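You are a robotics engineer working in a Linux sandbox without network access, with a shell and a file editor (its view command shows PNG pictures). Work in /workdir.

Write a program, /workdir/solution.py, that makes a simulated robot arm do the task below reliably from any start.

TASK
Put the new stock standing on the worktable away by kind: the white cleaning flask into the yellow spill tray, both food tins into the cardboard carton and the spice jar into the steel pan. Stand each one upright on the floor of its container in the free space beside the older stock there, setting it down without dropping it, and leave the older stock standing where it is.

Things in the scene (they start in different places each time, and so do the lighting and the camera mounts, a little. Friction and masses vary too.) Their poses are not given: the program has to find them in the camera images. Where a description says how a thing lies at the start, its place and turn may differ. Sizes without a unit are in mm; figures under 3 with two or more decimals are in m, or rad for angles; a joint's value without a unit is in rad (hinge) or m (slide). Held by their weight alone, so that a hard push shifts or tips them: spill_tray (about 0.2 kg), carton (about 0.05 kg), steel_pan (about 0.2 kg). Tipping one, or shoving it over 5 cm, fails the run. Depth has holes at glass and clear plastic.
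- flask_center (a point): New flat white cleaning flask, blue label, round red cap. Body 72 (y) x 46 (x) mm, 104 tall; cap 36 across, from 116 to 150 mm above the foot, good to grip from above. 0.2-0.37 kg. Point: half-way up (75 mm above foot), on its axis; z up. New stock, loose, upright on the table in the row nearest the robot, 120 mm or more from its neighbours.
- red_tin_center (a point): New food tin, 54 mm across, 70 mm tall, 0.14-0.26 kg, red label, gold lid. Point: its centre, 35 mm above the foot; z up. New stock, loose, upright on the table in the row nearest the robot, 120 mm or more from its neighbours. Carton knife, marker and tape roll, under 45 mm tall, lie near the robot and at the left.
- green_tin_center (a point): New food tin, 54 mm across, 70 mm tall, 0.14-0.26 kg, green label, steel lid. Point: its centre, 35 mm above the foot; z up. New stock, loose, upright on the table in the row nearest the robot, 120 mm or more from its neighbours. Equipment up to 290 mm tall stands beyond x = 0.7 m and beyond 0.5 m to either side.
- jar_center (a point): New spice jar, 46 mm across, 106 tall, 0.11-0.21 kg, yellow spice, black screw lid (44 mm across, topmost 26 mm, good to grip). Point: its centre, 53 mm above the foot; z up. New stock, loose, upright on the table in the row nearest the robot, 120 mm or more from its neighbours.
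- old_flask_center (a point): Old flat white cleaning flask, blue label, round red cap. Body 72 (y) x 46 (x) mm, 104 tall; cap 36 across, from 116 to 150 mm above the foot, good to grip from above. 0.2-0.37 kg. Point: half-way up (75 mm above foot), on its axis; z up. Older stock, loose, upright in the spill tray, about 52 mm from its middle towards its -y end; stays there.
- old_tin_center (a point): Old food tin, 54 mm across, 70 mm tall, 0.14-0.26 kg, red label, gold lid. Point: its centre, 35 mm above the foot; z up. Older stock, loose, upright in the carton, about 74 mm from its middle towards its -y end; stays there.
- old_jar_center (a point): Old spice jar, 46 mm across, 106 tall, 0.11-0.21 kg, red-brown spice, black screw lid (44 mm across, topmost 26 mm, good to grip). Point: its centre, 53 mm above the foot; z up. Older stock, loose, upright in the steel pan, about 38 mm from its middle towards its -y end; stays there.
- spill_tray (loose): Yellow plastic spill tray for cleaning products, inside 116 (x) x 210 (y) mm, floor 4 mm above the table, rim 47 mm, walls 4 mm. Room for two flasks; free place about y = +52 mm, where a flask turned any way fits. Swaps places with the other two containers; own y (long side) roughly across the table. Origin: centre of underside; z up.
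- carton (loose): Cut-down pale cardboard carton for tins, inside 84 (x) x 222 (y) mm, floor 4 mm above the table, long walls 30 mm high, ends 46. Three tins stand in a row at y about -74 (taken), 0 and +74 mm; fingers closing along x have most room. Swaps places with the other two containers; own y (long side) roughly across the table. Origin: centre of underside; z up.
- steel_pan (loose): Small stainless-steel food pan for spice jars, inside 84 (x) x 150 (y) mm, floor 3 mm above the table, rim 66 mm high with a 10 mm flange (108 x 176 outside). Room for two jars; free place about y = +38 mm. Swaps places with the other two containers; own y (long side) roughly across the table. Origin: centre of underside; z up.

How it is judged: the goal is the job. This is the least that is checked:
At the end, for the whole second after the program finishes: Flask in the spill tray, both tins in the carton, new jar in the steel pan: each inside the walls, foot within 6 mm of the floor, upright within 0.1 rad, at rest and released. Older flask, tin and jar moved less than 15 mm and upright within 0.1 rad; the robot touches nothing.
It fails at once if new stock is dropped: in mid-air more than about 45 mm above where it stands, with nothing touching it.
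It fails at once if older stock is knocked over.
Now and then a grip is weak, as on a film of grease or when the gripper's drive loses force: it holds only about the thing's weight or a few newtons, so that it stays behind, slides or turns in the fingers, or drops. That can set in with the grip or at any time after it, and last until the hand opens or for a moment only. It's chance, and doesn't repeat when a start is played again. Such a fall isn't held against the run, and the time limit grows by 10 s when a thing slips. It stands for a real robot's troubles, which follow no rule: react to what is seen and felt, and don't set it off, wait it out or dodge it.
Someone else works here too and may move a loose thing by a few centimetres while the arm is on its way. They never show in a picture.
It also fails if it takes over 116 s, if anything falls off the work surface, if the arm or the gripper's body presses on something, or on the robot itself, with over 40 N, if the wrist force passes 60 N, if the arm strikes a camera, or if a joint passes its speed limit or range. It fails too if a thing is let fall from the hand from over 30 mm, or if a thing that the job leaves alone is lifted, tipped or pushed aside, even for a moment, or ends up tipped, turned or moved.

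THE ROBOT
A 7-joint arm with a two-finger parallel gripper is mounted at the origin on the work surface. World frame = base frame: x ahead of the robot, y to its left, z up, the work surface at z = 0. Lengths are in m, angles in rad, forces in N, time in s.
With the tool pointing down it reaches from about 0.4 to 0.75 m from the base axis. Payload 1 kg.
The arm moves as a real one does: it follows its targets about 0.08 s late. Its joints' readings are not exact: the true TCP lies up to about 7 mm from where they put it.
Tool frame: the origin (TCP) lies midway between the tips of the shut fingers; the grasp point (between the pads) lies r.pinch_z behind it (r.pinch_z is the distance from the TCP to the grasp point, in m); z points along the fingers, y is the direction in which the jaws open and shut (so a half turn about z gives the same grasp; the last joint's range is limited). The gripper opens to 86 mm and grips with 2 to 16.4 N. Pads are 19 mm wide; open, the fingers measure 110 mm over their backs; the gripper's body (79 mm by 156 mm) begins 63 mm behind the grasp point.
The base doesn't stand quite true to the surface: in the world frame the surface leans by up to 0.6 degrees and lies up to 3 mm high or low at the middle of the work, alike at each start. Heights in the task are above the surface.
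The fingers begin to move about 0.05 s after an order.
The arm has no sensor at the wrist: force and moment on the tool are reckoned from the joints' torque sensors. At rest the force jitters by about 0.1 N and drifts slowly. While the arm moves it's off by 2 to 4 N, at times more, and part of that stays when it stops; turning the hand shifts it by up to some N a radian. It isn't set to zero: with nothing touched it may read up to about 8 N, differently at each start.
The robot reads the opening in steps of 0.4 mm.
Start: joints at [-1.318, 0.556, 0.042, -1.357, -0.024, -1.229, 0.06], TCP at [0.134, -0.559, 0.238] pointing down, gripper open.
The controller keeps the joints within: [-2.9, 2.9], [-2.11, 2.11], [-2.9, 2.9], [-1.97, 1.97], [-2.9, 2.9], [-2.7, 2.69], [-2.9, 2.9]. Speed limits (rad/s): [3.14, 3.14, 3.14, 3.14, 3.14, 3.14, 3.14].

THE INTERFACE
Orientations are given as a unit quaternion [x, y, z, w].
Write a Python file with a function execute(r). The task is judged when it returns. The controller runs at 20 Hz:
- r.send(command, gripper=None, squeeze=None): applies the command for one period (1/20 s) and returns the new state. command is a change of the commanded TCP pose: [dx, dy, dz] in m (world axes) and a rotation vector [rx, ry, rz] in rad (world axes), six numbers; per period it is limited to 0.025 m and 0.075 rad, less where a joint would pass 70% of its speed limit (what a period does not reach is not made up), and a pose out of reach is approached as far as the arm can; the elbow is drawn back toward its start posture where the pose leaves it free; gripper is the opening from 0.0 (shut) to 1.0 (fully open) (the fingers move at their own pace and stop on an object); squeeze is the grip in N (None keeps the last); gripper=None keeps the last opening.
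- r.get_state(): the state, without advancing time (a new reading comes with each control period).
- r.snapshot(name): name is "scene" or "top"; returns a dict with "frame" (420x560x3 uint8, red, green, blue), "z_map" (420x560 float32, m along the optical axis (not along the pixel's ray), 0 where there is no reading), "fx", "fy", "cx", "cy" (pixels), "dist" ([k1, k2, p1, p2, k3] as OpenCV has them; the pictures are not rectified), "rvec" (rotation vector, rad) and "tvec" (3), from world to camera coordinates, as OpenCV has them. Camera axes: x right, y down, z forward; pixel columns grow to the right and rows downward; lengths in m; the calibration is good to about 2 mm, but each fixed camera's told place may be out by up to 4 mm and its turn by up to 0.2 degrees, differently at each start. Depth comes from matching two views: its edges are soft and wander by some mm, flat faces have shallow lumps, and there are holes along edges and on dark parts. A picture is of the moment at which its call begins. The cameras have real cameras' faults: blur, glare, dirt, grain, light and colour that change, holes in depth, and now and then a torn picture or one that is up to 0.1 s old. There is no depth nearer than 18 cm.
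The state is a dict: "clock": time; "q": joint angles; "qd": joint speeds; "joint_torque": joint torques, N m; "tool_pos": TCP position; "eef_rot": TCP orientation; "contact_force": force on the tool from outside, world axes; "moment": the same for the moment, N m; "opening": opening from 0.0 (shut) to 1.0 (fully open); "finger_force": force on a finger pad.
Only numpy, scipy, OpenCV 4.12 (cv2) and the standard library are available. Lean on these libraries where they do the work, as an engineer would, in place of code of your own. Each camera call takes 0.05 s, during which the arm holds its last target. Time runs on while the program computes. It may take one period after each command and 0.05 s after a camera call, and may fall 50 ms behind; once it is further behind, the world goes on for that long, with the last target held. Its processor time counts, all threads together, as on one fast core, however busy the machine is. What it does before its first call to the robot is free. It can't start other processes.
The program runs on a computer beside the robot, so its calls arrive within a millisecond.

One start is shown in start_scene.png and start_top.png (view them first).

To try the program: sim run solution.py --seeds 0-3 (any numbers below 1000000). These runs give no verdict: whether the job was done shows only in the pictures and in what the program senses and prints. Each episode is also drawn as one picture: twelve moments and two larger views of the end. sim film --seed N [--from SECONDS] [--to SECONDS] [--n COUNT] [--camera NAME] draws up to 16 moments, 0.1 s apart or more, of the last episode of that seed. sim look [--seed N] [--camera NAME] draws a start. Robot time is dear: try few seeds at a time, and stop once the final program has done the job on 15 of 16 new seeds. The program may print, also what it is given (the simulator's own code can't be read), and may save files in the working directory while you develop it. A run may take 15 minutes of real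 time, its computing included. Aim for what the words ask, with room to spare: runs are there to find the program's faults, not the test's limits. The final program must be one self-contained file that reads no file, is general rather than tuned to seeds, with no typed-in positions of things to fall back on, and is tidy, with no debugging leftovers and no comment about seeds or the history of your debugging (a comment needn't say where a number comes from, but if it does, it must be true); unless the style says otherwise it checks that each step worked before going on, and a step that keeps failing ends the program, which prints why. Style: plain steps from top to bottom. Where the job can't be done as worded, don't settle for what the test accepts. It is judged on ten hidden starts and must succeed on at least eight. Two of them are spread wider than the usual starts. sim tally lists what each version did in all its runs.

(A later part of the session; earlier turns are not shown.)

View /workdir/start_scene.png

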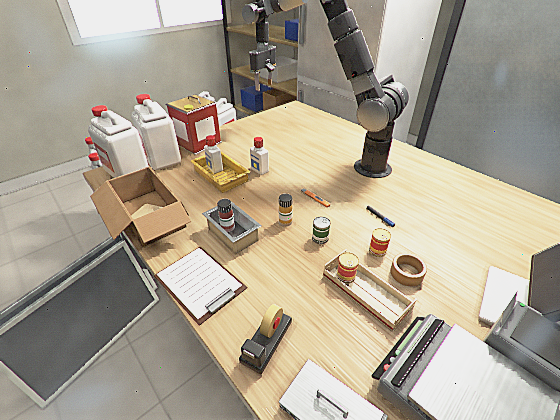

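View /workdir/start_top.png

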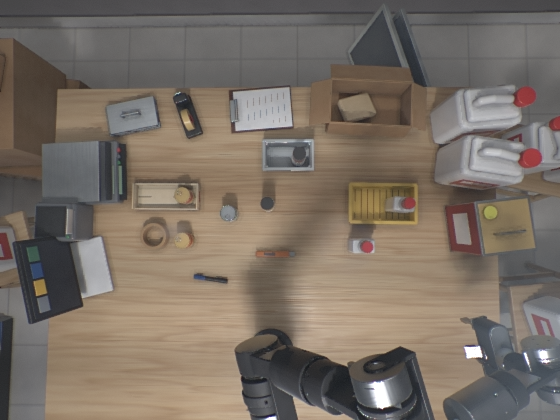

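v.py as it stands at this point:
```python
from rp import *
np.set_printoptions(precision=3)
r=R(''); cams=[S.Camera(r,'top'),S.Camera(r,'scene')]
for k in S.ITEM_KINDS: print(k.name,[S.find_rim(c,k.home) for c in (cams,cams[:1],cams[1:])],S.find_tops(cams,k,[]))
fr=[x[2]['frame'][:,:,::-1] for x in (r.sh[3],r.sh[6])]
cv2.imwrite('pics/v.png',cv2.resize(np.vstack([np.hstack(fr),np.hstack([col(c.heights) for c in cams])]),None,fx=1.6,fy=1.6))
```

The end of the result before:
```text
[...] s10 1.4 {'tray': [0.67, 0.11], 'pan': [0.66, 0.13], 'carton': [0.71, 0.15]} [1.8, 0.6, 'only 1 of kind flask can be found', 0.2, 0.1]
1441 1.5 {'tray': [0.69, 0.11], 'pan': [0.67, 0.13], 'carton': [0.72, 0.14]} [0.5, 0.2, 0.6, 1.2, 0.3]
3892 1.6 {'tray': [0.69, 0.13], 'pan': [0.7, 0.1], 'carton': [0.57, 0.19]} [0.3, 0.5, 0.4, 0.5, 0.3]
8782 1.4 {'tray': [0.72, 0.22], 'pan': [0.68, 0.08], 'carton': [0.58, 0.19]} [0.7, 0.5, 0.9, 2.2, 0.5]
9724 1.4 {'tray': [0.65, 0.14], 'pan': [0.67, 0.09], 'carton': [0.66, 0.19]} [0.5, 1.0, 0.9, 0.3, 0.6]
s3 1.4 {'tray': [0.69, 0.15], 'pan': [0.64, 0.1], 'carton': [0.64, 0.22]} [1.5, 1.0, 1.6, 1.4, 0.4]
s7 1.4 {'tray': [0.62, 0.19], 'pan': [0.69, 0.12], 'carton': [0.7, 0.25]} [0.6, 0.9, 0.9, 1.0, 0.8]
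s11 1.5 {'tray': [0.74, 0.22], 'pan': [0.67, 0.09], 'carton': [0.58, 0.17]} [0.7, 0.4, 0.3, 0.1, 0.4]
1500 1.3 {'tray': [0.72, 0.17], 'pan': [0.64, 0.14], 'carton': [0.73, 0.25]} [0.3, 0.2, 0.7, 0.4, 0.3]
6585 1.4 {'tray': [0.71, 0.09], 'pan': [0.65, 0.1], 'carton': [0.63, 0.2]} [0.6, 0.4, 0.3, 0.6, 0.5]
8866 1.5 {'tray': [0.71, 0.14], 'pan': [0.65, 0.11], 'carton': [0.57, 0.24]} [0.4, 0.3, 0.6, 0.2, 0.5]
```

```bash
cd /workdir; sed -n 1,40p solution.py; echo ...; sed -n 190,560p solution.py; python3 -m pyflakes solution.py 2>&1 | head -3; awk 'length>120{print FILENAME": "FNR}' solution.py
```

```bash
cd /workdir; sed -n 560,860p solution.py
```

```text
"""Put the new stock away: flask into the tray, tins into the carton, jar into the pan.

Each item is looked at again, picked up, carried low, and set down by touch; see execute() and
put_away() at the end.  Things are found by their shape in the depth of the two fixed cameras
and kept in the table frame: the world frame, levelled so that the surface is z = 0.  The
gripper's body is located in the same depth, which cancels the errors of cameras and joints.
"""
from dataclasses import dataclass
from itertools import product
from typing import Callable

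import cv2
import numpy as np
from scipy.ndimage import uniform_filter1d
from scipy.optimize import least_squares, linear_sum_assignment
from scipy.sparse import csr_array
from scipy.sparse.csgraph import dijkstra
from scipy.spatial.transform import Rotation

PERIOD = 0.05
FULL_OPENING = 0.086
SQUEEZE = 16.4
ACCELERATION = 0.8
TURN_SPEED = 1.25
WRIST_TURN = 2.4        # largest yaw of the hand, measured from the bearing of the arm
MOST_PITCH = 1.36       # of the hand, while it stands a fallen item up
BUMP_FORCE = 7.0        # ends a quick descent
TOUCH_FORCE = 4.5       # ends a slow one
HOVER = 0.025           # fingertips above an item during the last look at it
HEADROOM = 0.025        # under whatever is being moved
GRIP_PLAY = 0.032       # how much wider than an item the fingers stand before they grip it
RELEASE_PLAY = 0.024    # and after they have let go
WALL_DEPTH = 0.0045     # from where the depth shows a wall to its middle, along the line of sight
TRIES = 5

CELL, GRID_ORIGIN, GRID_SHAPE = 0.003, np.array([0.15, -0.66]), (230, 440)
MIDDLE = np.array([0.5, 0.0, 0.0])


class Failure(Exception):
...

    def distance(self, points):
        return self.kind.shape(to_local(points, self.pose))

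    def holds(self, item):
        return rect(to_local(item.pose[:3], self.pose), *self.kind.inside) < 0


# ---------------------------------------------------------------- seeing

class Camera:
    """A fixed depth camera, placed in the table frame."""

    def __init__(self, r, name):
        self.r, self.name = r, name
        shot = r.snapshot(name)
        self.matrix = np.array([[shot["fx"], 0, shot["cx"]], [0, shot["fy"], shot["cy"]], [0, 0, 1]])
        self.dist = np.asarray(shot["dist"])
        rows, columns = shot["z_map"].shape
        pixels = np.dstack(np.meshgrid(np.arange(columns), np.arange(rows))).astype(np.float32)
        flat = cv2.undistortPoints(pixels.reshape(-1, 1, 2), self.matrix, self.dist)
        self.rays = cv2.convertPointsToHomogeneous(flat).reshape(rows, columns, 3)
        self.axes = cv2.Rodrigues(np.asarray(shot["rvec"]))[0].T
        self.origin = -self.axes @ shot["tvec"]
        self.capture()
        self.level()

    def capture(self):
        """Per pixel, the median of three frames, or the mean of those without a hole."""
        shots = [self.r.snapshot(self.name) for _ in range(3)]
        self.grey = cv2.cvtColor(shots[1]["frame"], cv2.COLOR_RGB2GRAY)
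        frames = np.array([shot["z_map"] for shot in shots])
        count, total = (frames > 0).sum(0, dtype=np.float32), frames.sum(0)
        depth = np.where(count == 3, total - frames.max(0) - frames.min(0), total / np.maximum(count, 1))
        self.depth = np.where(count > 0, depth, np.nan).astype(np.float32)
        self.project()

    def project(self):
        local = self.rays * self.depth[..., None]
        self.cloud = cv2.transform(local, np.c_[self.axes, self.origin])
        x, y, z = cv2.split(self.cloud)
        self.heights = z
        raised = (z > 0.012) & (z < 0.5) & (x > 0.15) & (x < 0.84) & (abs(y) < 0.66)
        self.points, self.shades = self.cloud[raised].astype(float), self.grey[raised]

    def shift(self, rotation_vector, translation):
        rotation = Rotation.from_rotvec(rotation_vector).as_matrix()
        self.axes = rotation @ self.axes
        self.origin = rotation @ (self.origin - MIDDLE) + MIDDLE + translation
        self.project()

    def level(self):
        p = self.cloud[::3, ::3].reshape(-1, 3) - MIDDLE
        p = p[(abs(p) < [0.25, 0.45, 0.02]).all(1)]
        terms = np.c_[p[:, :2], np.ones(len(p))]
        slope_x, slope_y, height = least_squares(lambda c: terms @ c - p[:, 2], np.zeros(3), lambda c: terms,
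                                                 loss="cauchy", f_scale=0.003).x
        self.shift([-slope_y, slope_x, 0], [0, 0, -height])

    def through(self, height):
        """For each grid cell at this height, the height at which the line of sight through it ends."""
        x, y, z = np.r_[GRID_ORIGIN, height] - self.origin
        homography = self.axes.T @ np.array([[0, CELL, x], [CELL, 0, y], [0, 0, z]])
        maps = cv2.initUndistortRectifyMap(self.matrix, self.dist, np.linalg.inv(homography), np.eye(3),
                                           GRID_SHAPE[::-1], cv2.CV_32FC1)
        return cv2.remap(self.heights, *maps, cv2.INTER_NEAREST, borderValue=np.nan)


def find_tops(cameras, kind, taken):
    """Places of round tops of this kind's size and height, best first, away from the taken places."""
    height = kind.height + 0.002
    gaps = np.array([camera.through(height) - height for camera in cameras])
    on, empty = (abs(gaps) < 0.009).sum(0), (gaps < -0.012).sum(0)
    evidence = ((on - empty) / np.maximum(on + empty, 1)).astype(np.float32)
    edge = disc(lattice((31, 31), [-15 * CELL] * 2), kind.top_radius)
    top, ring = np.float32(edge < 0), np.float32((edge > 0.005) & (edge < 0.014))
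    score = WORK_AREA * (cv2.filter2D(evidence, -1, top / top.sum())
                         - 2 * cv2.filter2D(np.maximum(evidence, 0), -1, ring / ring.sum()))

    def strike_out(place):
        cv2.circle(score, [int(index) for index in to_cell(place)[::-1]], round(0.042 / CELL), 0, cv2.FILLED)

    for place in taken:
        strike_out(place)
    places = []
    while score.max() > 0.25:
        places.append(GRID[np.unravel_index(score.argmax(), GRID_SHAPE)])
        strike_out(places[-1])
    return places


def find_rim(cameras, kind, near, most_turn):
    """The pose, close to a given one, at which this container's rim matches best, and how well."""
    height, half_x, half_y, half_width = kind.ridge
    ends = np.array([camera.through(height) for camera in cameras])
    known = ends < height + 0.017
    evidence = np.float32(np.where(known, np.clip(ends / height, 0, 1), 0).sum(0) / np.maximum(known.sum(0), 1))
    i, j = to_cell(near)
    window = np.s_[max(i - 60, 0):i + 61, max(j - 68, 0):j + 69]
    evidence, places = evidence[window], GRID[window]
    too_far = apart(places, near) > 0.06
    patch = lattice((91, 101), [-45 * CELL, -50 * CELL])
    best_score, best_pose = -np.inf, None
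    for yaw in near[3] + np.arange(-most_turn, most_turn + 0.01, 0.05):
        x, y, _ = cv2.split(abs(patch @ turn(yaw)))
        off_rim = abs(np.maximum(x - half_x, y - half_y)) - half_width
        rim, beside = np.float32(off_rim < 0), np.float32((off_rim > 0.005) & (off_rim < 0.016))
        score = cv2.filter2D(evidence, -1, rim / rim.sum() - beside / beside.sum())
        score[too_far] = 0
        if score.max() > best_score:
            best_score, best_pose = score.max(), np.r_[places[np.unravel_index(score.argmax(), score.shape)], yaw]
    return best_pose, best_score


def fit(shape, points, pose, free):
    """Adjust the free components of a pose to the points; also count the points on the surface."""
    pose = np.array(pose, float)

    def distances(values, sample):
        pose[free] = values
        return shape(to_local(sample, pose))

    for gate in (0.013, 0.006):
        close = points[abs(distances(pose[free], points)) < gate]
        if len(close) < 20:
            return pose, 0
        pose[free] = least_squares(distances, pose[free], args=(close[::1 + len(close) // 1000],), loss="cauchy",
                                   f_scale=0.002, ftol=1e-3, x_scale=np.array([1, 1, 1, 10, 10, 10])[free]).x
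    return pose, int((abs(distances(pose[free], points)) < 0.004).sum())


def fit_item(kind, points, place):
    points = points[apart(points, place) < 0.06]
    if kind is not FLASK:
        return fit(kind.shape, points, np.r_[place[:3], 0], [0, 1, 2])
    rough = min((np.r_[place[:3], yaw] for yaw in np.arange(0, np.pi, 0.2)),
                key=lambda pose: np.minimum(abs(kind.shape(to_local(points, pose))), 0.006).sum())
    # Two sides of the flask look much the same a quarter turn on.
    return most_points(fit(kind.shape, points, rough + [0, 0, 0, yaw], [0, 1, 2, 3]) for yaw in (0, np.pi / 2))


def fit_container(kind, cameras, pose, items):
    parts = []
    for camera in cameras:
        points = camera.points[(apart(camera.points, pose) < 0.16) & (camera.points[:, 2] < kind.rim + 0.008)]
        for item in items:
            if apart(item.pose, pose) < 0.2:
                points = points[item.distance(points) > 0.007]
        parts.append(points + WALL_DEPTH * unit(points - camera.origin) * [1, 1, 0])
    return fit(kind.shape, np.vstack(parts), pose, [0, 1, 3])


def fit_fallen(kind, points, blob):
    """The pose of an item that lies or leans where the blob of points seen from above is."""
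    centre = blob.mean(0) - [0, 0, 0.7 * kind.half[0]]
    along = np.linalg.svd(blob - blob.mean(0), full_matrices=False)[2][0]
    heading = np.arctan2(along[1], along[0])
    slope = np.arctan2(np.hypot(*along[:2]), along[2])
    starts = [(heading, slope, 0), (heading + np.pi, np.pi - slope, 0)]
    if kind is FLASK:
        starts += [(yaw, pitch, np.pi / 2) for yaw, pitch, _ in starts]
    else:
        starts += [(heading + yaw, pitch, 0) for yaw in np.arange(4) * np.pi / 2 for pitch in (0.7, np.pi / 2)]
    fits = []
    for angles in starts:
        pose = np.r_[to_table(np.array([0, 0, -0.45 * kind.height]), np.r_[centre, angles]), angles]
        for _ in range(2):
            pose, count = fit(kind.shape, points, pose, list(range(6 if kind is FLASK else 5)))
        fits.append((pose, count))
    return most_points(fits)


def on_ground(pose):
    """Whether an upright fit has its foot at the height of the table or of a container's floor."""
    return -0.008 < pose[2] < 0.010


def most_points(fits):
    return max(fits, key=lambda result: result[1])


class Scene:
    """What is known of the things on the table."""

    def __init__(self, r):
        self.cameras = [Camera(r, "top"), Camera(r, "scene")]
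        for tries_left in range(TRIES - 1, -1, -1):
            try:
                self.align_cameras()
                self.survey()
                break
            except Failure:
                if not tries_left:
                    raise
                self.capture()
        self.refresh()
        self.map_clutter(r.get_state()["tool_pos"])

    def capture(self):
        for camera in self.cameras:
            camera.capture()

    def points(self):
        return np.vstack([camera.points for camera in self.cameras])

    def things(self):
        return self.items + list(self.containers.values())

    def align_cameras(self):
        """Slide and turn the second camera until both see the stock in the same places."""
        pairs, taken = [], []
        for kind in ITEM_KINDS:
            firsts, seconds = (find_tops([camera], kind, taken) for camera in self.cameras)
            taken += firsts
            for tops in product(firsts, seconds):
                if apart(*tops) < 0.03:
                    fits = [fit_item(kind, camera.points, top) for camera, top in zip(self.cameras, tops)]
                    if all(count > 80 and on_ground(pose) for pose, count in fits):
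                        pairs.append([pose[:3] - MIDDLE for pose, _ in fits])
        if len(pairs) < 2:
            raise Failure("the two cameras have too little in common to be aligned")
        first, second = np.swapaxes(pairs, 0, 1)

        def misfit(u):      # the last term keeps the turn small where the pairs leave it open
            return np.r_[((second @ turn(u[2]).T - first)[:, :2] + u[:2]).ravel(), 0.2 * u[2]]

        x, y, yaw = least_squares(misfit, np.zeros(3), loss="soft_l1", f_scale=0.002).x
        self.cameras[1].shift([0, 0, yaw], [x, y, 0])

    def survey(self):
        """Find all stock, and each container around the older item that stands towards its -y end."""
        self.items, self.containers = [], {}
        for kind in ITEM_KINDS:
            tops = find_tops(self.cameras, kind, [item.pose for item in self.items])
            fits = [fit_item(kind, self.points(), top) for top in tops]
            found = [Thing(kind, pose) for pose, count in fits if count > 80 and on_ground(pose)][:kind.new + 1]
            if len(found) <= kind.new:
                raise Failure(f"only {len(found)} of kind {kind.name} can be found")
            rims = [find_rim(self.cameras, kind.home, np.r_[item.pose[:2] + [0, 0.055], 0, 0], 0.6) for item in found]
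            pose, score = max(rims, key=lambda rim: rim[1])
            container = self.containers[kind.home] = Thing(kind.home, pose)
            if score < 0.3 or sum(map(container.holds, found)) != 1:
                raise Failure(f"the {kind.home.name} cannot be found")
            self.items += found

    def unclaimed(self, camera, without=None):
        """A camera's points, less those on known things or smeared out behind their edges."""
        points = camera.points
        for thing in self.things():
            if thing is not without:
                near = np.flatnonzero(apart(points, thing.pose) < 0.19)
                back = -unit(points[near] - camera.origin)[:, None] * np.arange(0, 0.14, 0.012)[:, None]
                points = np.delete(points, near[thing.distance(points[near, None] + back).min(1) < 0.009], axis=0)
        return points

    def map_clutter(self, hand):
        """Heights of everything that is not stock, a container or the robot."""
        above, beside = (self.unclaimed(camera) for camera in self.cameras)
        holes = cv2.morphologyEx(np.uint8(np.isnan(self.cameras[0].through(0.02))), cv2.MORPH_OPEN, np.ones((4, 4)))
        points = np.vstack([above, beside[holes[to_cell(beside)] > 0]])
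        points = points[(points[:, 2] < 0.31) & (apart(points, hand) > 0.14)]
        self.clutter = np.zeros(GRID_SHAPE, np.float32)
        np.maximum.at(self.clutter, to_cell(points), points[:, 2])
        self.clutter = cv2.medianBlur(cv2.dilate(self.clutter, np.ones((2, 2))), 3)

    def refresh(self, held=None):
        """Find each thing again near where it was.  What is hidden keeps its pose."""
        points = self.points()
        standing = [item for item in self.items if item is not held]
        for container in self.containers.values():
            guesses = [container.pose, find_rim(self.cameras, container.kind, container.pose, 0.3)[0]]
            pose, count = most_points(fit_container(container.kind, self.cameras, guess, self.items)
                                      for guess in guesses)
            container.seen = count > 120
            if container.seen:
                for item in filter(container.holds, standing):
                    item.pose[:3] = to_table(to_local(item.pose[:3], container.pose), pose)
                container.pose = pose
        taken = [] if held is None else [held.pose]
        for kind in ITEM_KINDS:
            items = [item for item in standing if item.kind is kind]
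            tops = find_tops(self.cameras, kind, taken)
            gaps = np.array([[apart(item.pose, top) for top in tops] for item in items]).reshape(len(items), -1)
            for item in items:
                item.seen = False
            for i, j in zip(*linear_sum_assignment(np.minimum(gaps, 0.07))):
                if gaps[i, j] < 0.07:
                    close = points[apart(points, tops[j]) < 0.08]
                    pose, count = most_points([fit(kind.shape, close, items[i].pose, [0, 1, 2]),
                                               fit_item(kind, close, tops[j])])
                    if count > 40 and on_ground(pose):
                        items[i].pose, items[i].seen = pose, True
            taken += [item.pose for item in items]

    def home(self, item):
        return self.containers[item.kind.home]

    def ground(self, item):
        """The height of the surface under an item."""
        return max([box.kind.floor for box in self.containers.values() if box.holds(item)], default=0.0)

    def strays(self, camera, item):
        """A camera's points that belong to nothing but, perhaps, this item."""
        points, clutter = self.unclaimed(camera, item), cv2.dilate(self.clutter, np.ones((5, 5)))
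        cells = to_cell(points)
        return points[(points[:, 2] < 0.17) & (points[:, 2] > clutter[cells] + 0.012) & WORK_AREA[cells]]

    def search(self, item):
        """Find an item standing anywhere in the latest look."""
        tops = find_tops(self.cameras, item.kind, [other.pose for other in self.items if other is not item])
        strays = self.strays(self.cameras[0], item)
        for top in sorted(tops, key=lambda top: apart(top, item.pose)) + [item.pose * [1, 1, 0, 1]]:
            pose, count = fit_item(item.kind, self.points(), top)
            off = abs(item.kind.shape(to_local(strays[apart(strays, pose) < 0.07], pose))) > 0.008
            if count > 100 and on_ground(pose) and off.sum() <= 0.3 * len(off):
                item.pose, item.seen = pose, True
                return

    def search_fallen(self, item):
        """The pose of an item that is lying or leaning somewhere in the latest look, or None."""
        kind = item.kind
        strays = [self.strays(camera, item) for camera in self.cameras]
        blob, points = strays[0], np.vstack(strays)
        mask = np.zeros(GRID_SHAPE, np.uint8)
        mask[to_cell(blob)] = 1
        mask = cv2.morphologyEx(cv2.dilate(mask, np.ones((3, 3))), cv2.MORPH_OPEN, np.ones((7, 7)))
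        labels = cv2.connectedComponents(mask)[1][to_cell(blob)]
        sizes = np.bincount(labels, weights=labels > 0, minlength=1)
        if sizes.max() < 100:
            return None
        blob = blob[labels == sizes.argmax()]
        pose, count = fit_fallen(kind, points[apart(points, blob.mean(0)) < 0.11], blob)
        if count < 0.7 * len(blob):
            return None
        contrast = 0.0      # a tin or a jar shows which end is up only by its shades
        for camera in self.cameras:
            p = to_local(camera.points, pose)
            on = abs(kind.shape(p)) < 0.004
            dark, light = (camera.shades[on & (z > kind.dark[0]) & (z < kind.dark[1])]
                           for z in (p[:, 2], kind.height - p[:, 2]))
            if min(len(dark), len(light)) >= 10:
                contrast += np.median(light) - np.median(dark)
        if contrast < 0 and kind is not FLASK:
            pose = np.r_[to_table(np.array([0, 0, kind.height]), pose), pose[3], pose[4] + np.pi, 0]
        return pose

    def obstacles(self, without):
        """Height map of all but one item."""
        heights = self.clutter.copy()
        for thing in self.things():
            if thing is not without:
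                i, j = to_cell(thing.pose)
                window = np.s_[max(i - 45, 0):i + 46, max(j - 45, 0):j + 46]
                for level in (0.070, 0.104, 0.150) if thing in self.items else (0.030, 0.046, 0.066):
                    height = level + thing.pose[2]
                    solid = thing.distance(GRID[window] + [0, 0, height]) < 0.0025
                    heights[window][solid] = np.maximum(heights[window][solid], height + 0.002)
        return heights


# ---------------------------------------------------------------- moving

class Arm:
    """Moves the TCP through poses in the table frame.  With no pitch the fingers point down."""

    def __init__(self, r):
        self.r = r
        self.error = np.zeros(5)    # the pose that the cameras see, less the one the joints tell
        self.command = np.zeros(5)
        self.last_step = np.zeros(5)
        self.width = 0.0            # of what the fingers closed on
```

```text
        self.width = 0.0            # of what the fingers closed on
        self.state = r.get_state()
        self.resync()

    def resync(self):
        self.rotation = Rotation.from_quat(self.state["eef_rot"])
        x, y, _ = self.rotation.apply([0, 1, 0])
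        self.command[:3] = self.state["tool_pos"]
        self.command[3] += wrap(np.arctan2(x, -y) - self.command[3], 2 * np.pi)

    @property
    def pose(self):
        return np.r_[self.state["tool_pos"] + self.error[:3], self.command[3]]

    @property
    def gap(self):
        return self.state["opening"] * FULL_OPENING

    def lost(self):
        return self.gap < self.width - 0.003

    def weak(self):
        return self.state["finger_force"] < SQUEEZE / 2

    def check_held(self):
        if self.lost():
            raise Retry("it slipped out of the fingers")

    def on_fingers(self, points):
        """Which of these points, given in the hand's frame, lie on the closed fingers."""
        x, y, z = points.T
        return (abs(x) < 0.014) & (abs(y) > self.width / 2 - 0.004) & (z > -0.004)

    def step(self, pose):
        command, rotation = pose - self.error, Rotation.from_euler("xyz", [np.pi, pose[4], pose[3]])
        self.state = self.r.send(np.r_[command[:3] - self.command[:3], (rotation * self.rotation.inv()).as_rotvec()])
        self.last_step, self.command, self.rotation = command - self.command, command, rotation

    def wait(self, seconds, **grip):
        for _ in range(round(seconds / PERIOD)):
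            self.state = self.r.send(np.zeros(6), **grip)

    def follow(self, path, speed, stop=None):
        """Run smoothly along the poses; return False if stop() ends the move."""
        path = np.vstack([self.command + self.error, [np.r_[pose, 0][:5] for pose in path]])
        legs = np.diff(path, axis=0)
        times = np.r_[0, np.cumsum(np.maximum(np.linalg.norm(legs[:, :3], axis=1) / speed,
                                              abs(legs[:, 3:]) @ [1, 1.6] / TURN_SPEED) + 1e-6)]
        peak = min(speed, np.sqrt(ACCELERATION * speed * times[-1]))
        times *= speed / peak
        ramp = int(peak / ACCELERATION / PERIOD) // 2 * 2 + 1
        ticks = np.arange(-ramp - 1, np.ceil(times[-1] / PERIOD) + ramp + 1) * PERIOD
        poses = np.column_stack([np.interp(ticks, times, column) for column in path.T])
        for width in (ramp, 3):
            poses = uniform_filter1d(poses, width, axis=0, mode="nearest")
        moving = np.flatnonzero(abs(np.diff(poses, axis=0)).max(1) > 1e-9)
        for pose in poses[moving + 1]:
            self.step(pose)
            if stop and stop():
                return False
        return True

    def brake(self):
        """Come gently to rest after a move was cut short."""
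        velocity = self.last_step
        for share in (0.85, 0.7, 0.5, 0.3, 0.15):
            self.step(self.command + self.error + share * velocity)

    def settle(self):
        """Let the arm arrive, and write off any large part of the commands that it did not carry out."""
        self.wait(0.2)
        if np.linalg.norm(self.state["tool_pos"] - self.command[:3]) > 0.003:
            self.wait(0.2)
            self.resync()

    def rise(self, height, speed=0.25, stop=None):
        pose = self.command + self.error
        pose[2] = max(pose[2], height)
        return self.follow([pose], speed, stop)

    def lower(self, pose, speed, force, stop=lambda: False):
        """Go down to the pose; return False, and stay there, if something pushes back first."""
        at_rest = self.state["contact_force"][2]
        arrived = self.follow([pose], speed, lambda: self.state["contact_force"][2] - at_rest > force or stop())
        if not arrived:
            self.step(np.r_[self.pose, self.command[4]])
        return arrived

    def set_down(self, pose, doubt=0.008):
        """Lower what is held until it is felt to stand, which should be within doubt of the pose."""
        almost = np.r_[pose[:2], min(pose[2] + doubt + 0.002, self.pose[2]), pose[3:]]
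        if self.lower(almost, 0.1, BUMP_FORCE, self.lost):
            self.wait(0.1)
            self.lower(np.r_[pose[:2], pose[2] - doubt, pose[3:]], 0.025, TOUCH_FORCE, self.lost)

    def line_up(self, pose):
        """Make the last small move before a descent, and see that the arm has got there."""
        self.follow([pose], 0.1)
        self.wait(0.1)
        if apart(self.pose, pose) > 0.006:
            self.settle()
            self.follow([pose], 0.1)
            self.wait(0.3)
            if apart(self.pose, pose) > 0.006:
                raise Failure(f"the arm cannot reach x = {pose[0]:.3f}, y = {pose[1]:.3f}")

    def set_fingers(self, gap):
        """Order a gap and wait until the fingers have come to rest."""
        self.wait(0.15, gripper=min(gap / FULL_OPENING, 1.0), squeeze=SQUEEZE)
        for _ in range(25):
            before = self.gap
            self.wait(0.1)
            if abs(self.gap - before) < 0.0005:
                return

    def calibrate(self, scene):
        """Compare the gripper's body in the latest look with where the joints put it."""
        self.state = self.r.get_state()
        points, told = scene.points(), self.pose
        points = points[(apart(points, told) < 0.11) & (abs(points[:, 2] - told[2] - 0.148) < 0.042)]
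        seen, count = fit(hand_shape, points, told, [0, 1, 2])
        error = self.error + np.r_[seen - told, 0]
        if count > 200 and np.linalg.norm(error) < 0.025:
            self.error = error


# ---------------------------------------------------------------- planning

def spread(heights, radius):
    """The greatest height within a radius of each cell."""
    size = 2 * round(radius / (2 * CELL)) + 1
    coarse = cv2.dilate(heights, np.ones((3, 3)))[::2, ::2]
    coarse = cv2.dilate(coarse, cv2.getStructuringElement(cv2.MORPH_ELLIPSE, (size, size)))
    return cv2.resize(coarse, GRID_SHAPE[::-1], interpolation=cv2.INTER_NEAREST)


def cheapest_path(cost, start, goal):
    """Places along the cheapest way over a map of cost per length, smoothed."""
    cost, places = cost[::4, ::4], GRID[::4, ::4, :2].reshape(-1, 2)
    nodes = np.arange(cost.size).reshape(cost.shape)
    inner = nodes[2:-2, 2:-2].ravel()
    steps = [(0, 1), (1, 0), (1, 1), (1, -1), (1, 2), (1, -2), (2, 1), (2, -1)]
    a, b = np.tile(inner, len(steps)), np.concatenate([inner + i * cost.shape[1] + j for i, j in steps])
    graph = csr_array((apart(places[a], places[b]) * (cost.flat[a] + cost.flat[b]), (a, b)), (cost.size, cost.size))
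    first, last = (inner[apart(places[inner], end).argmin()] for end in (start, goal))
    towards_goal = dijkstra(graph, directed=False, indices=last, return_predecessors=True)[1]
    way = [first]
    while way[-1] != last:
        way.append(towards_goal[way[-1]])
    way = np.vstack([[start[:2]] * 3, places[way[1:-1]], [goal[:2]] * 3])
    thirds = np.arange(3 * len(way) - 2) / 3
    way = np.column_stack([np.interp(thirds, range(len(way)), column) for column in way.T])
    return uniform_filter1d(way, 13, axis=0, mode="nearest")


def route(obstacles, start, goal, load=None):
    """A path from start to goal that goes around obstacles where it can and climbs over the rest.

    load is the (radius, depth below the TCP, height) of what the hand carries.  A load is kept low
    and over bare table, where it does least harm if it slips.
    """
    safe = np.maximum(spread(obstacles, 0.065), spread(obstacles, 0.095) - 0.074)
    if load:
        radius, depth, height = load
        safe = np.maximum(safe, np.maximum(spread(obstacles, radius + 0.008) + depth, height + 0.008 - HEADROOM))
    out_of_reach = np.maximum(abs(disc(GRID, 0.54)) - 0.15, 0)
    climb = (safe + spread(safe, 0.018)) / 2 - safe.min()
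    places = cheapest_path(1 + 300 * out_of_reach + (40 if load else 2) * climb, start, goal)
    along = np.r_[0, apart(places[1:], places[:-1]).cumsum()]
    needed = safe[to_cell(places)] + HEADROOM
    needed[[0, -1]] = np.maximum(needed[[0, -1]], [start[2], goal[2]])
    # Be at each height a little early, and climb no steeper than one in one.
    heights = (needed - np.maximum(abs(along - along[:, None]) - 0.02, 0)).max(1)
    if not load:
        heights = np.minimum(np.maximum.accumulate(heights), np.maximum.accumulate(heights[::-1])[::-1])
    return np.c_[places, heights, np.interp(along + 1e-6, [0, along[-1] + 1e-6], [start[3], goal[3]])]


def room_for_hand(obstacles, pose, gap):
    """Horizontal distance from the fingers, body and camera bracket to whatever reaches up to them."""
    near = (apart(GRID, pose) < 0.13) & (obstacles > pose[2] - 0.005)
    p, rise = to_local(GRID[near], pose), obstacles[near] - pose[2]
    fingers = rect(p, 0.012, gap / 2 + 0.014)
    body = np.minimum(rect(p, 0.025, 0.08), rect(p + [0.035, 0, 0], 0.025, 0.015))[rise > 0.064]
    return np.r_[fingers, body, 0.025].min()


def reachable(pose):
    return abs(pose[3] - np.arctan2(pose[1], pose[0])) < WRIST_TURN


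def free_place(scene, item):
    """Where the item's foot should go: in the widest gap along its container, evenly spaced."""
    kind = item.kind
    container = scene.home(item)
    same_kind = [other for other in scene.items if other.kind is kind and other is not item]
    inside = list(filter(container.holds, same_kind))
    half = max(kind.half)
    centres = np.sort([to_local(other.pose[:3], container.pose)[1] for other in inside])
    lows, highs = np.r_[-kind.home.inside[1], centres + half], np.r_[centres - half, kind.home.inside[1]]
    widest = np.argmax(highs - lows)
    width = highs[widest] - lows[widest]
    to_come = max(1, min(len(same_kind) - len(inside) + 1, int(width / (2 * half + 0.006))))
    spare = (width - 2 * half * to_come) / (to_come + 1)
    if spare < 0.002:
        raise Failure(f"there is no room for the {kind.name} in the {kind.home.name}")
    return to_table(np.array([0, highs[widest] - spare - half, kind.home.floor]), container.pose)


def placing_pose(scene, obstacles, item, hand):
    """The hand's pose that stands the held item in its free place.

    The flask is squared with its tray; otherwise the fingers close across the container.
    """
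    square, place = scene.home(item).pose[3], free_place(scene, item)
    if item.kind is FLASK:
        yaws = hand[3] + wrap(square - item.pose[3], np.pi / 2) + np.array([0, -np.pi / 2, np.pi / 2])
    else:
        yaws = square + np.add.outer([-np.pi / 2, np.pi / 2], [0, -0.25, 0.25]).ravel()

    def merit(pose):
        room = room_for_hand(obstacles, pose, 2 * item.kind.top_radius + RELEASE_PLAY)
        return min(room, 0.008) - 0.001 * abs(pose[3] - hand[3]) - 0.004 * askew(item, pose[3], square)

    return max(filter(reachable, [np.r_[place - turn(yaw) @ item.in_hand[:3], yaw] for yaw in yaws]), key=merit)


def askew(item, yaw, square):
    """How far the fingers are from closing across the item's container, where that matters."""
    return 0.0 if item.kind is FLASK else abs(wrap(yaw - square - np.pi / 2, np.pi))


def picking_pose(scene, obstacles, item, hand, pinch):
    """The pose that grips the item with room for the open fingers and little turning."""
    square = scene.home(item).pose[3]

    def merit(pose):
        turning = abs(pose[3] - hand[3]) + 1.1 * askew(item, pose[3], square)
        return room_for_hand(obstacles, pose, 2 * item.kind.top_radius + GRIP_PLAY) - 0.003 * turning

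    position = np.r_[item.pose[:2], scene.ground(item) + item.kind.grip_height - pinch]
    yaws = hand[3] + np.arange(-12, 13) * np.pi / 12
    return max(filter(reachable, [np.r_[position, yaw] for yaw in yaws]), key=merit)


def fallen_grip(obstacles, kind, lying, hand, pinch):
    """The pose that grips a fallen item across its axis from above, and the width it has there."""
    axes = axes_of(lying)
    heading = np.arctan2(axes[1, 2], axes[0, 2])
    across = abs(turn(heading)[:, 1] @ axes)[:2]
    body = 2 * (across @ kind.half if kind is FLASK else kind.half[0])
    holds = [(0.62 * kind.height, body), (kind.grip_height, 2 * kind.top_radius), (0.45 * kind.height, body)]
    if kind is not FLASK:
        holds[:2] = holds[1::-1]
    options = []
    for rank, (height, width) in enumerate(holds):
        for yaw, lift in product(heading + np.arange(-3, 4) * np.pi, (0.0, 0.007)):
            pose = np.r_[to_table(np.array([0, 0, height]), lying) + [0, 0, lift - pinch], yaw]
            pose[2] = max(pose[2], 0.01)
            if reachable(pose) and width < FULL_OPENING - 0.01 and 0.33 < np.hypot(*pose[:2]) < 0.78:
                room = room_for_hand(obstacles, pose, min(width + 0.02, FULL_OPENING))
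                merit = min(room, 0.006) - 0.001 * rank - 0.3 * lift - 0.0002 * abs(yaw - hand[3])
                options += [(merit, pose, width)] if room > -0.003 else []
    if not options:
        raise Failure(f"the fallen {kind.name} lies where the hand cannot grip it")
    return max(options, key=lambda option: option[0])[1:]


def standing_place(obstacles, hand, pitch, height):
    """A bare spot with room beside it for the pitched hand and the wrist; [x, y, height, yaw]."""
    to_anything = cv2.distanceTransform(np.uint8(obstacles == 0), cv2.DIST_L2, 5) * CELL
    to_tall = cv2.distanceTransform(np.uint8(obstacles < max(height - 0.05, 0.001)), cv2.DIST_L2, 5) * CELL
    options = []
    for radius, bearing, skew, side in product(np.arange(0.4, 0.63, 0.03), np.arange(-1.1, 1.11, 0.06),
                                               np.arange(1.0, 2.2, 0.19), (-1, 1)):
        pose = np.array([radius * np.cos(bearing), radius * np.sin(bearing), height, bearing + side * skew])
        spine = to_table(np.outer([0.1, 0.15, 0.2, 0.25, 0.3], [np.sin(pitch), 0, 0]), pose)
        if min(pose[0], spine[-1, 0]) > 0.2 and 0.42 < np.hypot(*spine[-1, :2]) < 0.68:
            room = min(to_anything[to_cell(pose)] - 0.06, to_tall[to_cell(spine)].min() - 0.095)
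            effort = 0.01 * apart(pose, hand) + 0.003 * abs(pose[3] - hand[3]) + 0.01 * abs(skew - np.pi / 2)
            options += [(min(room, 0.025) - effort, pose)] if room > 0 else []
    if not options:
        raise Failure("there is no room to stand a fallen item up")
    return max(options, key=lambda option: option[0])[1]


# ---------------------------------------------------------------- small steps

def say(arm, text):
    print(f"{arm.r.get_state()['clock']:5.1f} s  {text}")


def look(arm, scene, held=None):
    arm.settle()
    scene.capture()
    scene.refresh(held)
    arm.calibrate(scene)


def travel(arm, scene, goal):
    """Take the empty hand to a pose, over everything on the way."""
```

```bash
cd /workdir; md5sum solution.py; sim run solution.py --seeds 200-207 | grep -v "stands in the\|drawn"
```

```text
0e21b4dca83da201e55c2cf818e5bf1a  solution.py
seed 200: ran (54.05 s, 3.3 s of it while the program computed)
  peaks (forces smoothed over 0.04 s; joint_speed as a share of its limit): {'wrist_N': 5.82, 'joint_speed': 0.48}
  printed:
     52.8 s  all new stock is put away; 3 of 3 older items are seen standing, within 1 mm of where they were
seed 201: ran (67.77 s, 3.97 s of it while the program computed)
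  peaks (forces smoothed over 0.04 s; joint_speed as a share of its limit): {'wrist_N': 12.01, 'joint_speed': 0.4}
  printed:
     23.6 s  jar: the grip is weak; it slid 18 mm in the fingers
     66.5 s  all new stock is put away; 3 of 3 older items are seen standing, within 1 mm of where they were
seed 202: ran (61.98 s, 3.73 s of it while the program computed)
  peaks (forces smoothed over 0.04 s; joint_speed as a share of its limit): {'wrist_N': 8.55, 'joint_speed': 0.65}
  printed:
     45.8 s  tin: the grip is weak; it slid 18 mm in the fingers
     60.7 s  all new stock is put away; 3 of 3 older items are seen standing, within 1 mm of where they were
seed 203: ran (53.98 s, 3.23 s of it while the program computed)
  peaks (forces smoothed over 0.04 s; joint_speed as a share of its limit): {'wrist_N': 10.77, 'joint_speed': 0.44}; upsets: ['flask was moved 23 mm at 3.7 s']
  printed:
      5.0 s  the flask has been moved
     52.7 s  all new stock is put away; 3 of 3 older items are seen standing, within 1 mm of where they were
seed 204: ran (65.23 s, 3.77 s of it while the program computed)
  peaks (forces smoothed over 0.04 s; joint_speed as a share of its limit): {'wrist_N': 7.99, 'joint_speed': 0.46}
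  printed:
     20.2 s  jar: the grip is weak; it slid 11 mm in the fingers
     63.9 s  all new stock is put away; 3 of 3 older items are seen standing, within 0 mm of where they were
seed 205: ran (63.28 s, 3.93 s of it while the program computed)
  peaks (forces smoothed over 0.04 s; joint_speed as a share of its limit): {'wrist_N': 9.73, 'joint_speed': 0.44}; upsets: ['flask was moved 21 mm at 3.4 s']
  printed:
      4.9 s  the flask has been moved
     22.1 s  jar: the grip is weak; it slid 13 mm in the fingers
     62.0 s  all new stock is put away; 3 of 3 older items are seen standing, within 1 mm of where they were
seed 206: ran (54.38 s, 3.43 s of it while the program computed)
  peaks (forces smoothed over 0.04 s; joint_speed as a share of its limit): {'wrist_N': 9.25, 'joint_speed': 0.45}; upsets: ['flask was moved 22 mm at 3.4 s']
  printed:
      4.8 s  the flask has been moved
     53.1 s  all new stock is put away; 3 of 3 older items are seen standing, within 1 mm of where they were
seed 207: ran (54.54 s, 3.39 s of it while the program computed)
  peaks (forces smoothed over 0.04 s; joint_speed as a share of its limit): {'wrist_N': 8.3, 'joint_speed': 0.36}; upsets: ['flask was moved 16 mm at 2.6 s']
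  printed:
      4.4 s  the flask has been moved
     53.2 s  all new stock is put away; 3 of 3 older items are seen standing, within 0 mm of where they were
8 run
```

```bash
cd /workdir; sim run solution.py --seeds 208-215 | grep -v "stands in the\|drawn"; python3 - <<'E'
import cv2,numpy as np,glob
ims=[]
for k in range(200,216):
    f=glob.glob(f'pics/film_*_{k}.png')
    im=cv2.imread(f[0])[830:1060,730:1090] if f else np.zeros((230,360,3),np.uint8)
    im=cv2.resize(im,None,fx=1.35,fy=1.35,interpolation=cv2.INTER_CUBIC); cv2.putText(im,str(k),(420,22),0,.7,(255,0,0),2); ims.append(im)
cv2.imwrite('pics/v.png',np.vstack([np.hstack(ims[i*4:i*4+4]) for i in range(4)]))
E
```

View /workdir/pics/v.png

```text
seed 208: ran (55.28 s, 3.38 s of it while the program computed)
  peaks (forces smoothed over 0.04 s; joint_speed as a share of its limit): {'wrist_N': 7.93, 'joint_speed': 0.42}
  printed:
     54.0 s  all new stock is put away; 3 of 3 older items are seen standing, within 1 mm of where they were
seed 209: ran (53.18 s, 3.43 s of it while the program computed)
  peaks (forces smoothed over 0.04 s; joint_speed as a share of its limit): {'wrist_N': 7.42, 'joint_speed': 0.46}
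  printed:
     51.9 s  all new stock is put away; 3 of 3 older items are seen standing, within 1 mm of where they were
seed 210: ran (56.3 s, 3.5 s of it while the program computed)
  peaks (forces smoothed over 0.04 s; joint_speed as a share of its limit): {'wrist_N': 8.93, 'joint_speed': 0.44}; upsets: ['flask was moved 23 mm at 2.6 s']
  printed:
      4.1 s  the flask has been moved
     55.0 s  all new stock is put away; 3 of 3 older items are seen standing, within 0 mm of where they were
seed 211: ran (59.33 s, 3.58 s of it while the program computed)
  peaks (forces smoothed over 0.04 s; joint_speed as a share of its limit): {'wrist_N': 9.79, 'joint_speed': 0.4}; upsets: ['flask was moved 22 mm at 2.4 s']
  printed:
      3.9 s  the flask has been moved
     58.0 s  all new stock is put away; 3 of 3 older items are seen standing, within 1 mm of where they were
seed 212: ran (60.94 s, 3.49 s of it while the program computed)
  peaks (forces smoothed over 0.04 s; joint_speed as a share of its limit): {'wrist_N': 10.16, 'joint_speed': 0.41}
  printed:
     59.6 s  all new stock is put away; 3 of 3 older items are seen standing, within 1 mm of where they were
seed 213: ran (53.51 s, 3.31 s of it while the program computed)
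  peaks (forces smoothed over 0.04 s; joint_speed as a share of its limit): {'wrist_N': 9.71, 'joint_speed': 0.35}
  printed:
     52.2 s  all new stock is put away; 3 of 3 older items are seen standing, within 1 mm of where they were
seed 214: ran (61.02 s, 3.87 s of it while the program computed)
  peaks (forces smoothed over 0.04 s; joint_speed as a share of its limit): {'wrist_N': 9.14, 'joint_speed': 0.45}; upsets: ['flask was moved 24 mm at 2.5 s']
  printed:
      4.1 s  the flask has been moved
      8.3 s  flask: the grip is weak; it slid 15 mm in the fingers
     59.7 s  all new stock is put away; 3 of 3 older items are seen standing, within 1 mm of where they were
seed 215: ran (60.37 s, 3.52 s of it while the program computed)
  peaks (forces smoothed over 0.04 s; joint_speed as a share of its limit): {'wrist_N': 11.1, 'joint_speed': 0.42}; upsets: ['flask was moved 25 mm at 3.3 s']
  printed:
      4.9 s  the flask has been moved
      9.2 s  flask: the grip is weak; it slid 13 mm in the fingers
     59.1 s  all new stock is put away; 3 of 3 older items are seen standing, within 1 mm of where they were
8 run
```

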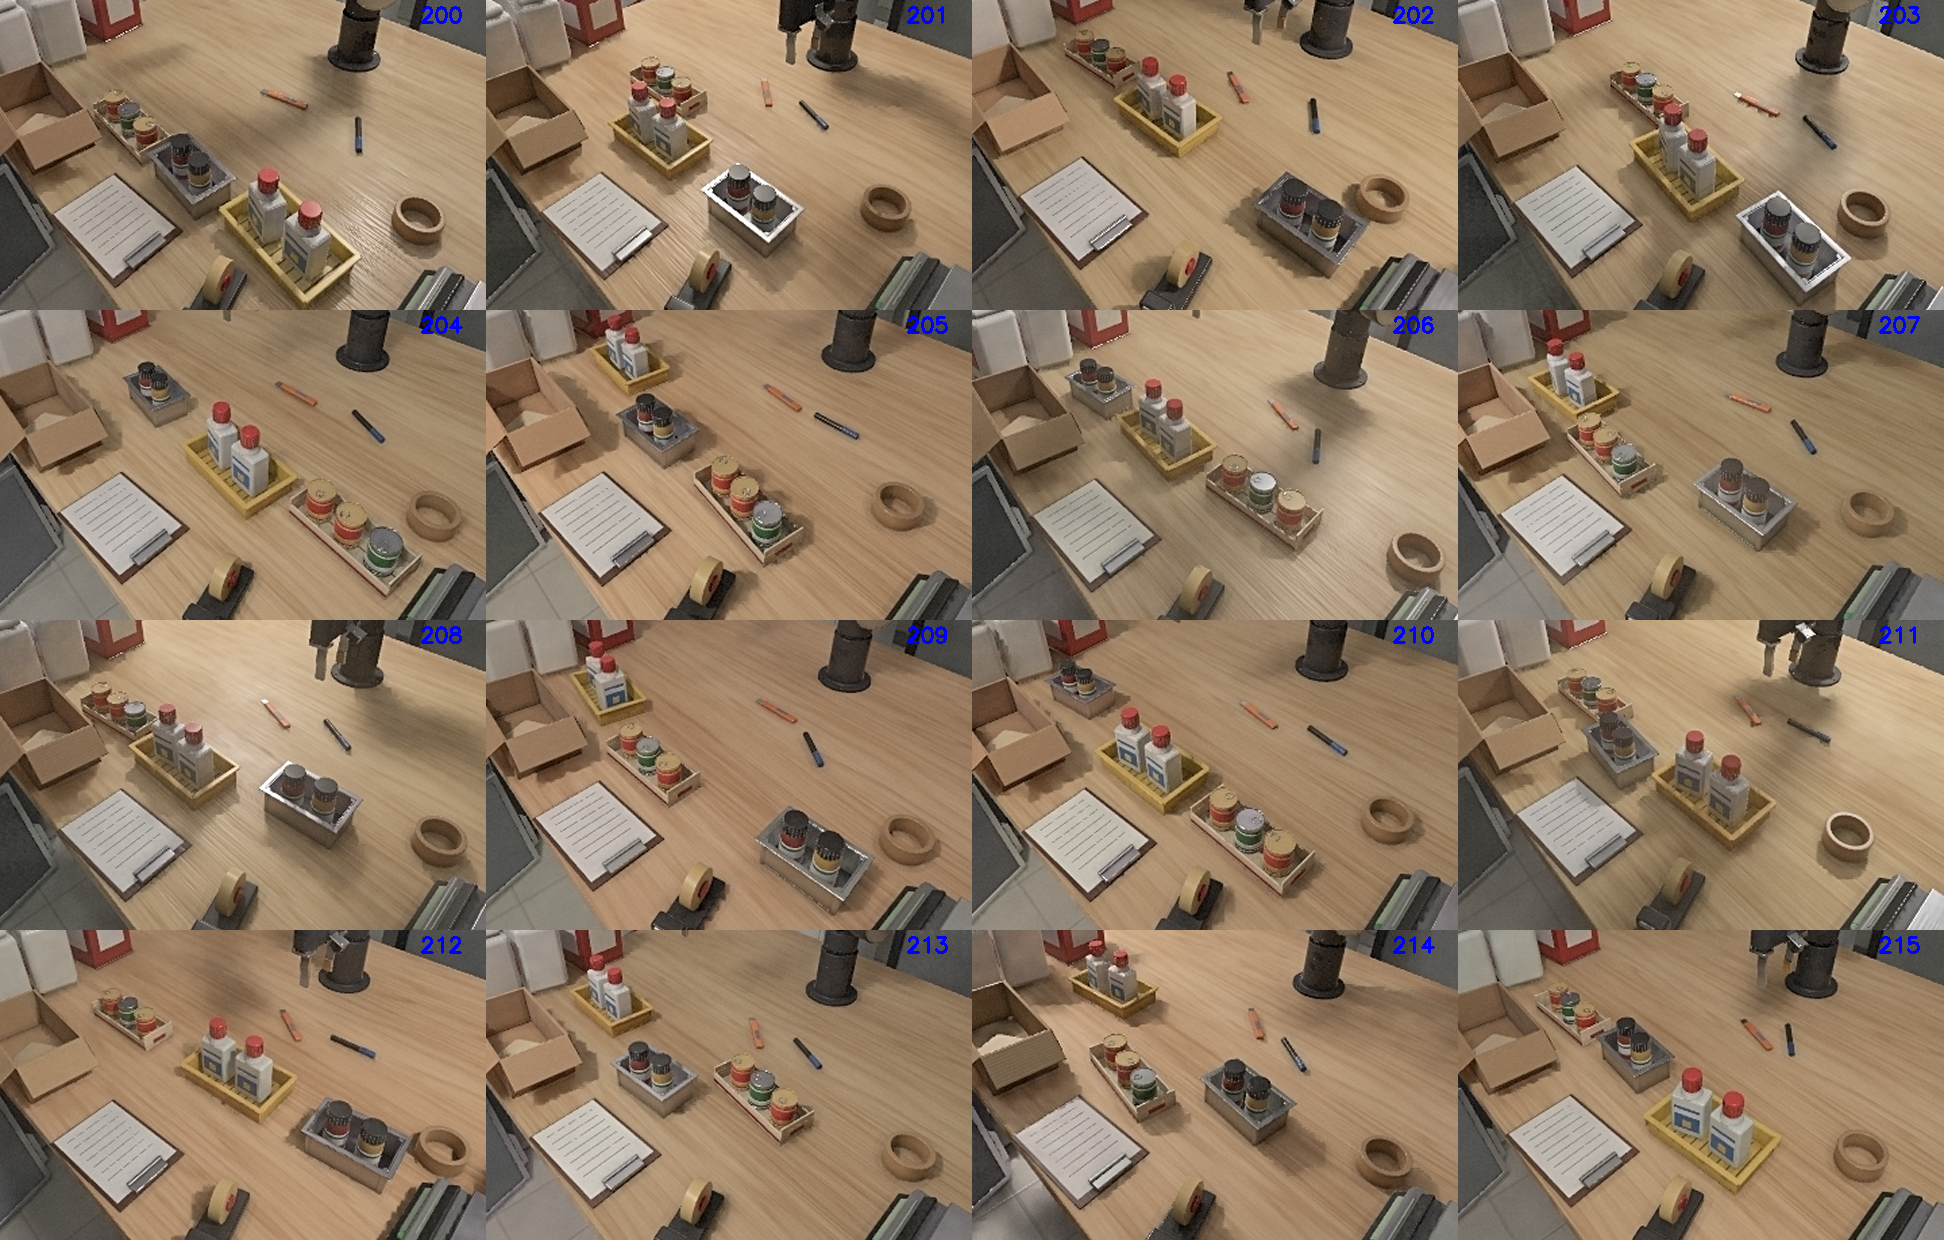

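```bash
cd /workdir; sim tally | tail -30; md5sum solution.py; grep -n -i "seed\|debug\|open(" solution.py; rm -rf rec d2 data __pycache__ st?.txt out.txt mk*.sh; find . -maxdepth 1 -name '*.py' ! -name solution.py -delete; ls
```

```text
versions 1-1: 2 runs
version 2, grab.py: 10 runs, on seeds 2-11; peak wrist force 0 N, highest fall 0 mm, largest shift of a thing to be left alone 0 mm
version 3, grab.py: 10 runs, on seeds 2-11; peak wrist force 2 N, highest fall 0 mm, largest shift of a thing to be left alone 0 mm
version 4, mv.py: 2 runs, on seeds 0-1; peak wrist force 2 N, highest fall 0 mm, largest shift of a thing to be left alone 0 mm
version 5, mv.py: 2 runs, on seeds 0,3; peak wrist force 2 N, highest fall 0 mm, largest shift of a thing to be left alone 0 mm
version 6, dev.py: 2 runs, on seeds 0,3; peak wrist force 8 N, highest fall 0 mm, largest shift of a thing to be left alone 0 mm
version 7, dev.py: 6 runs, on seeds 4-9; peak wrist force 10 N, highest fall 0 mm, largest shift of a thing to be left alone 0 mm
version 8, drop.py: 3 runs, on seeds 10-12; peak wrist force 10 N, highest fall 147 mm, largest shift of a thing to be left alone 18 mm
version 9, drop.py: 3 runs, on seeds 11-13; peak wrist force 12 N, highest fall 195 mm, largest shift of a thing to be left alone 21 mm
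version 10, drop.py: 3 runs, on seeds 11,14-15; peak wrist force 9 N, highest fall 24 mm, largest shift of a thing to be left alone 0 mm
version 11, solution.py: 8 runs, on seeds 100-107; peak wrist force 10 N, highest fall 0 mm, largest shift of a thing to be left alone 0 mm
version 12, dev.py: 1 runs, on seeds 105; peak wrist force 2 N, highest fall 0 mm, largest shift of a thing to be left alone 0 mm
version 13, solution.py as it stands: 16 runs, on seeds 200-215; peak wrist force 12 N, highest fall 0 mm, largest shift of a thing to be left alone 0 mm
0e21b4dca83da201e55c2cf818e5bf1a  solution.py
pics
solution.py
start_scene.png
start_top.png
```

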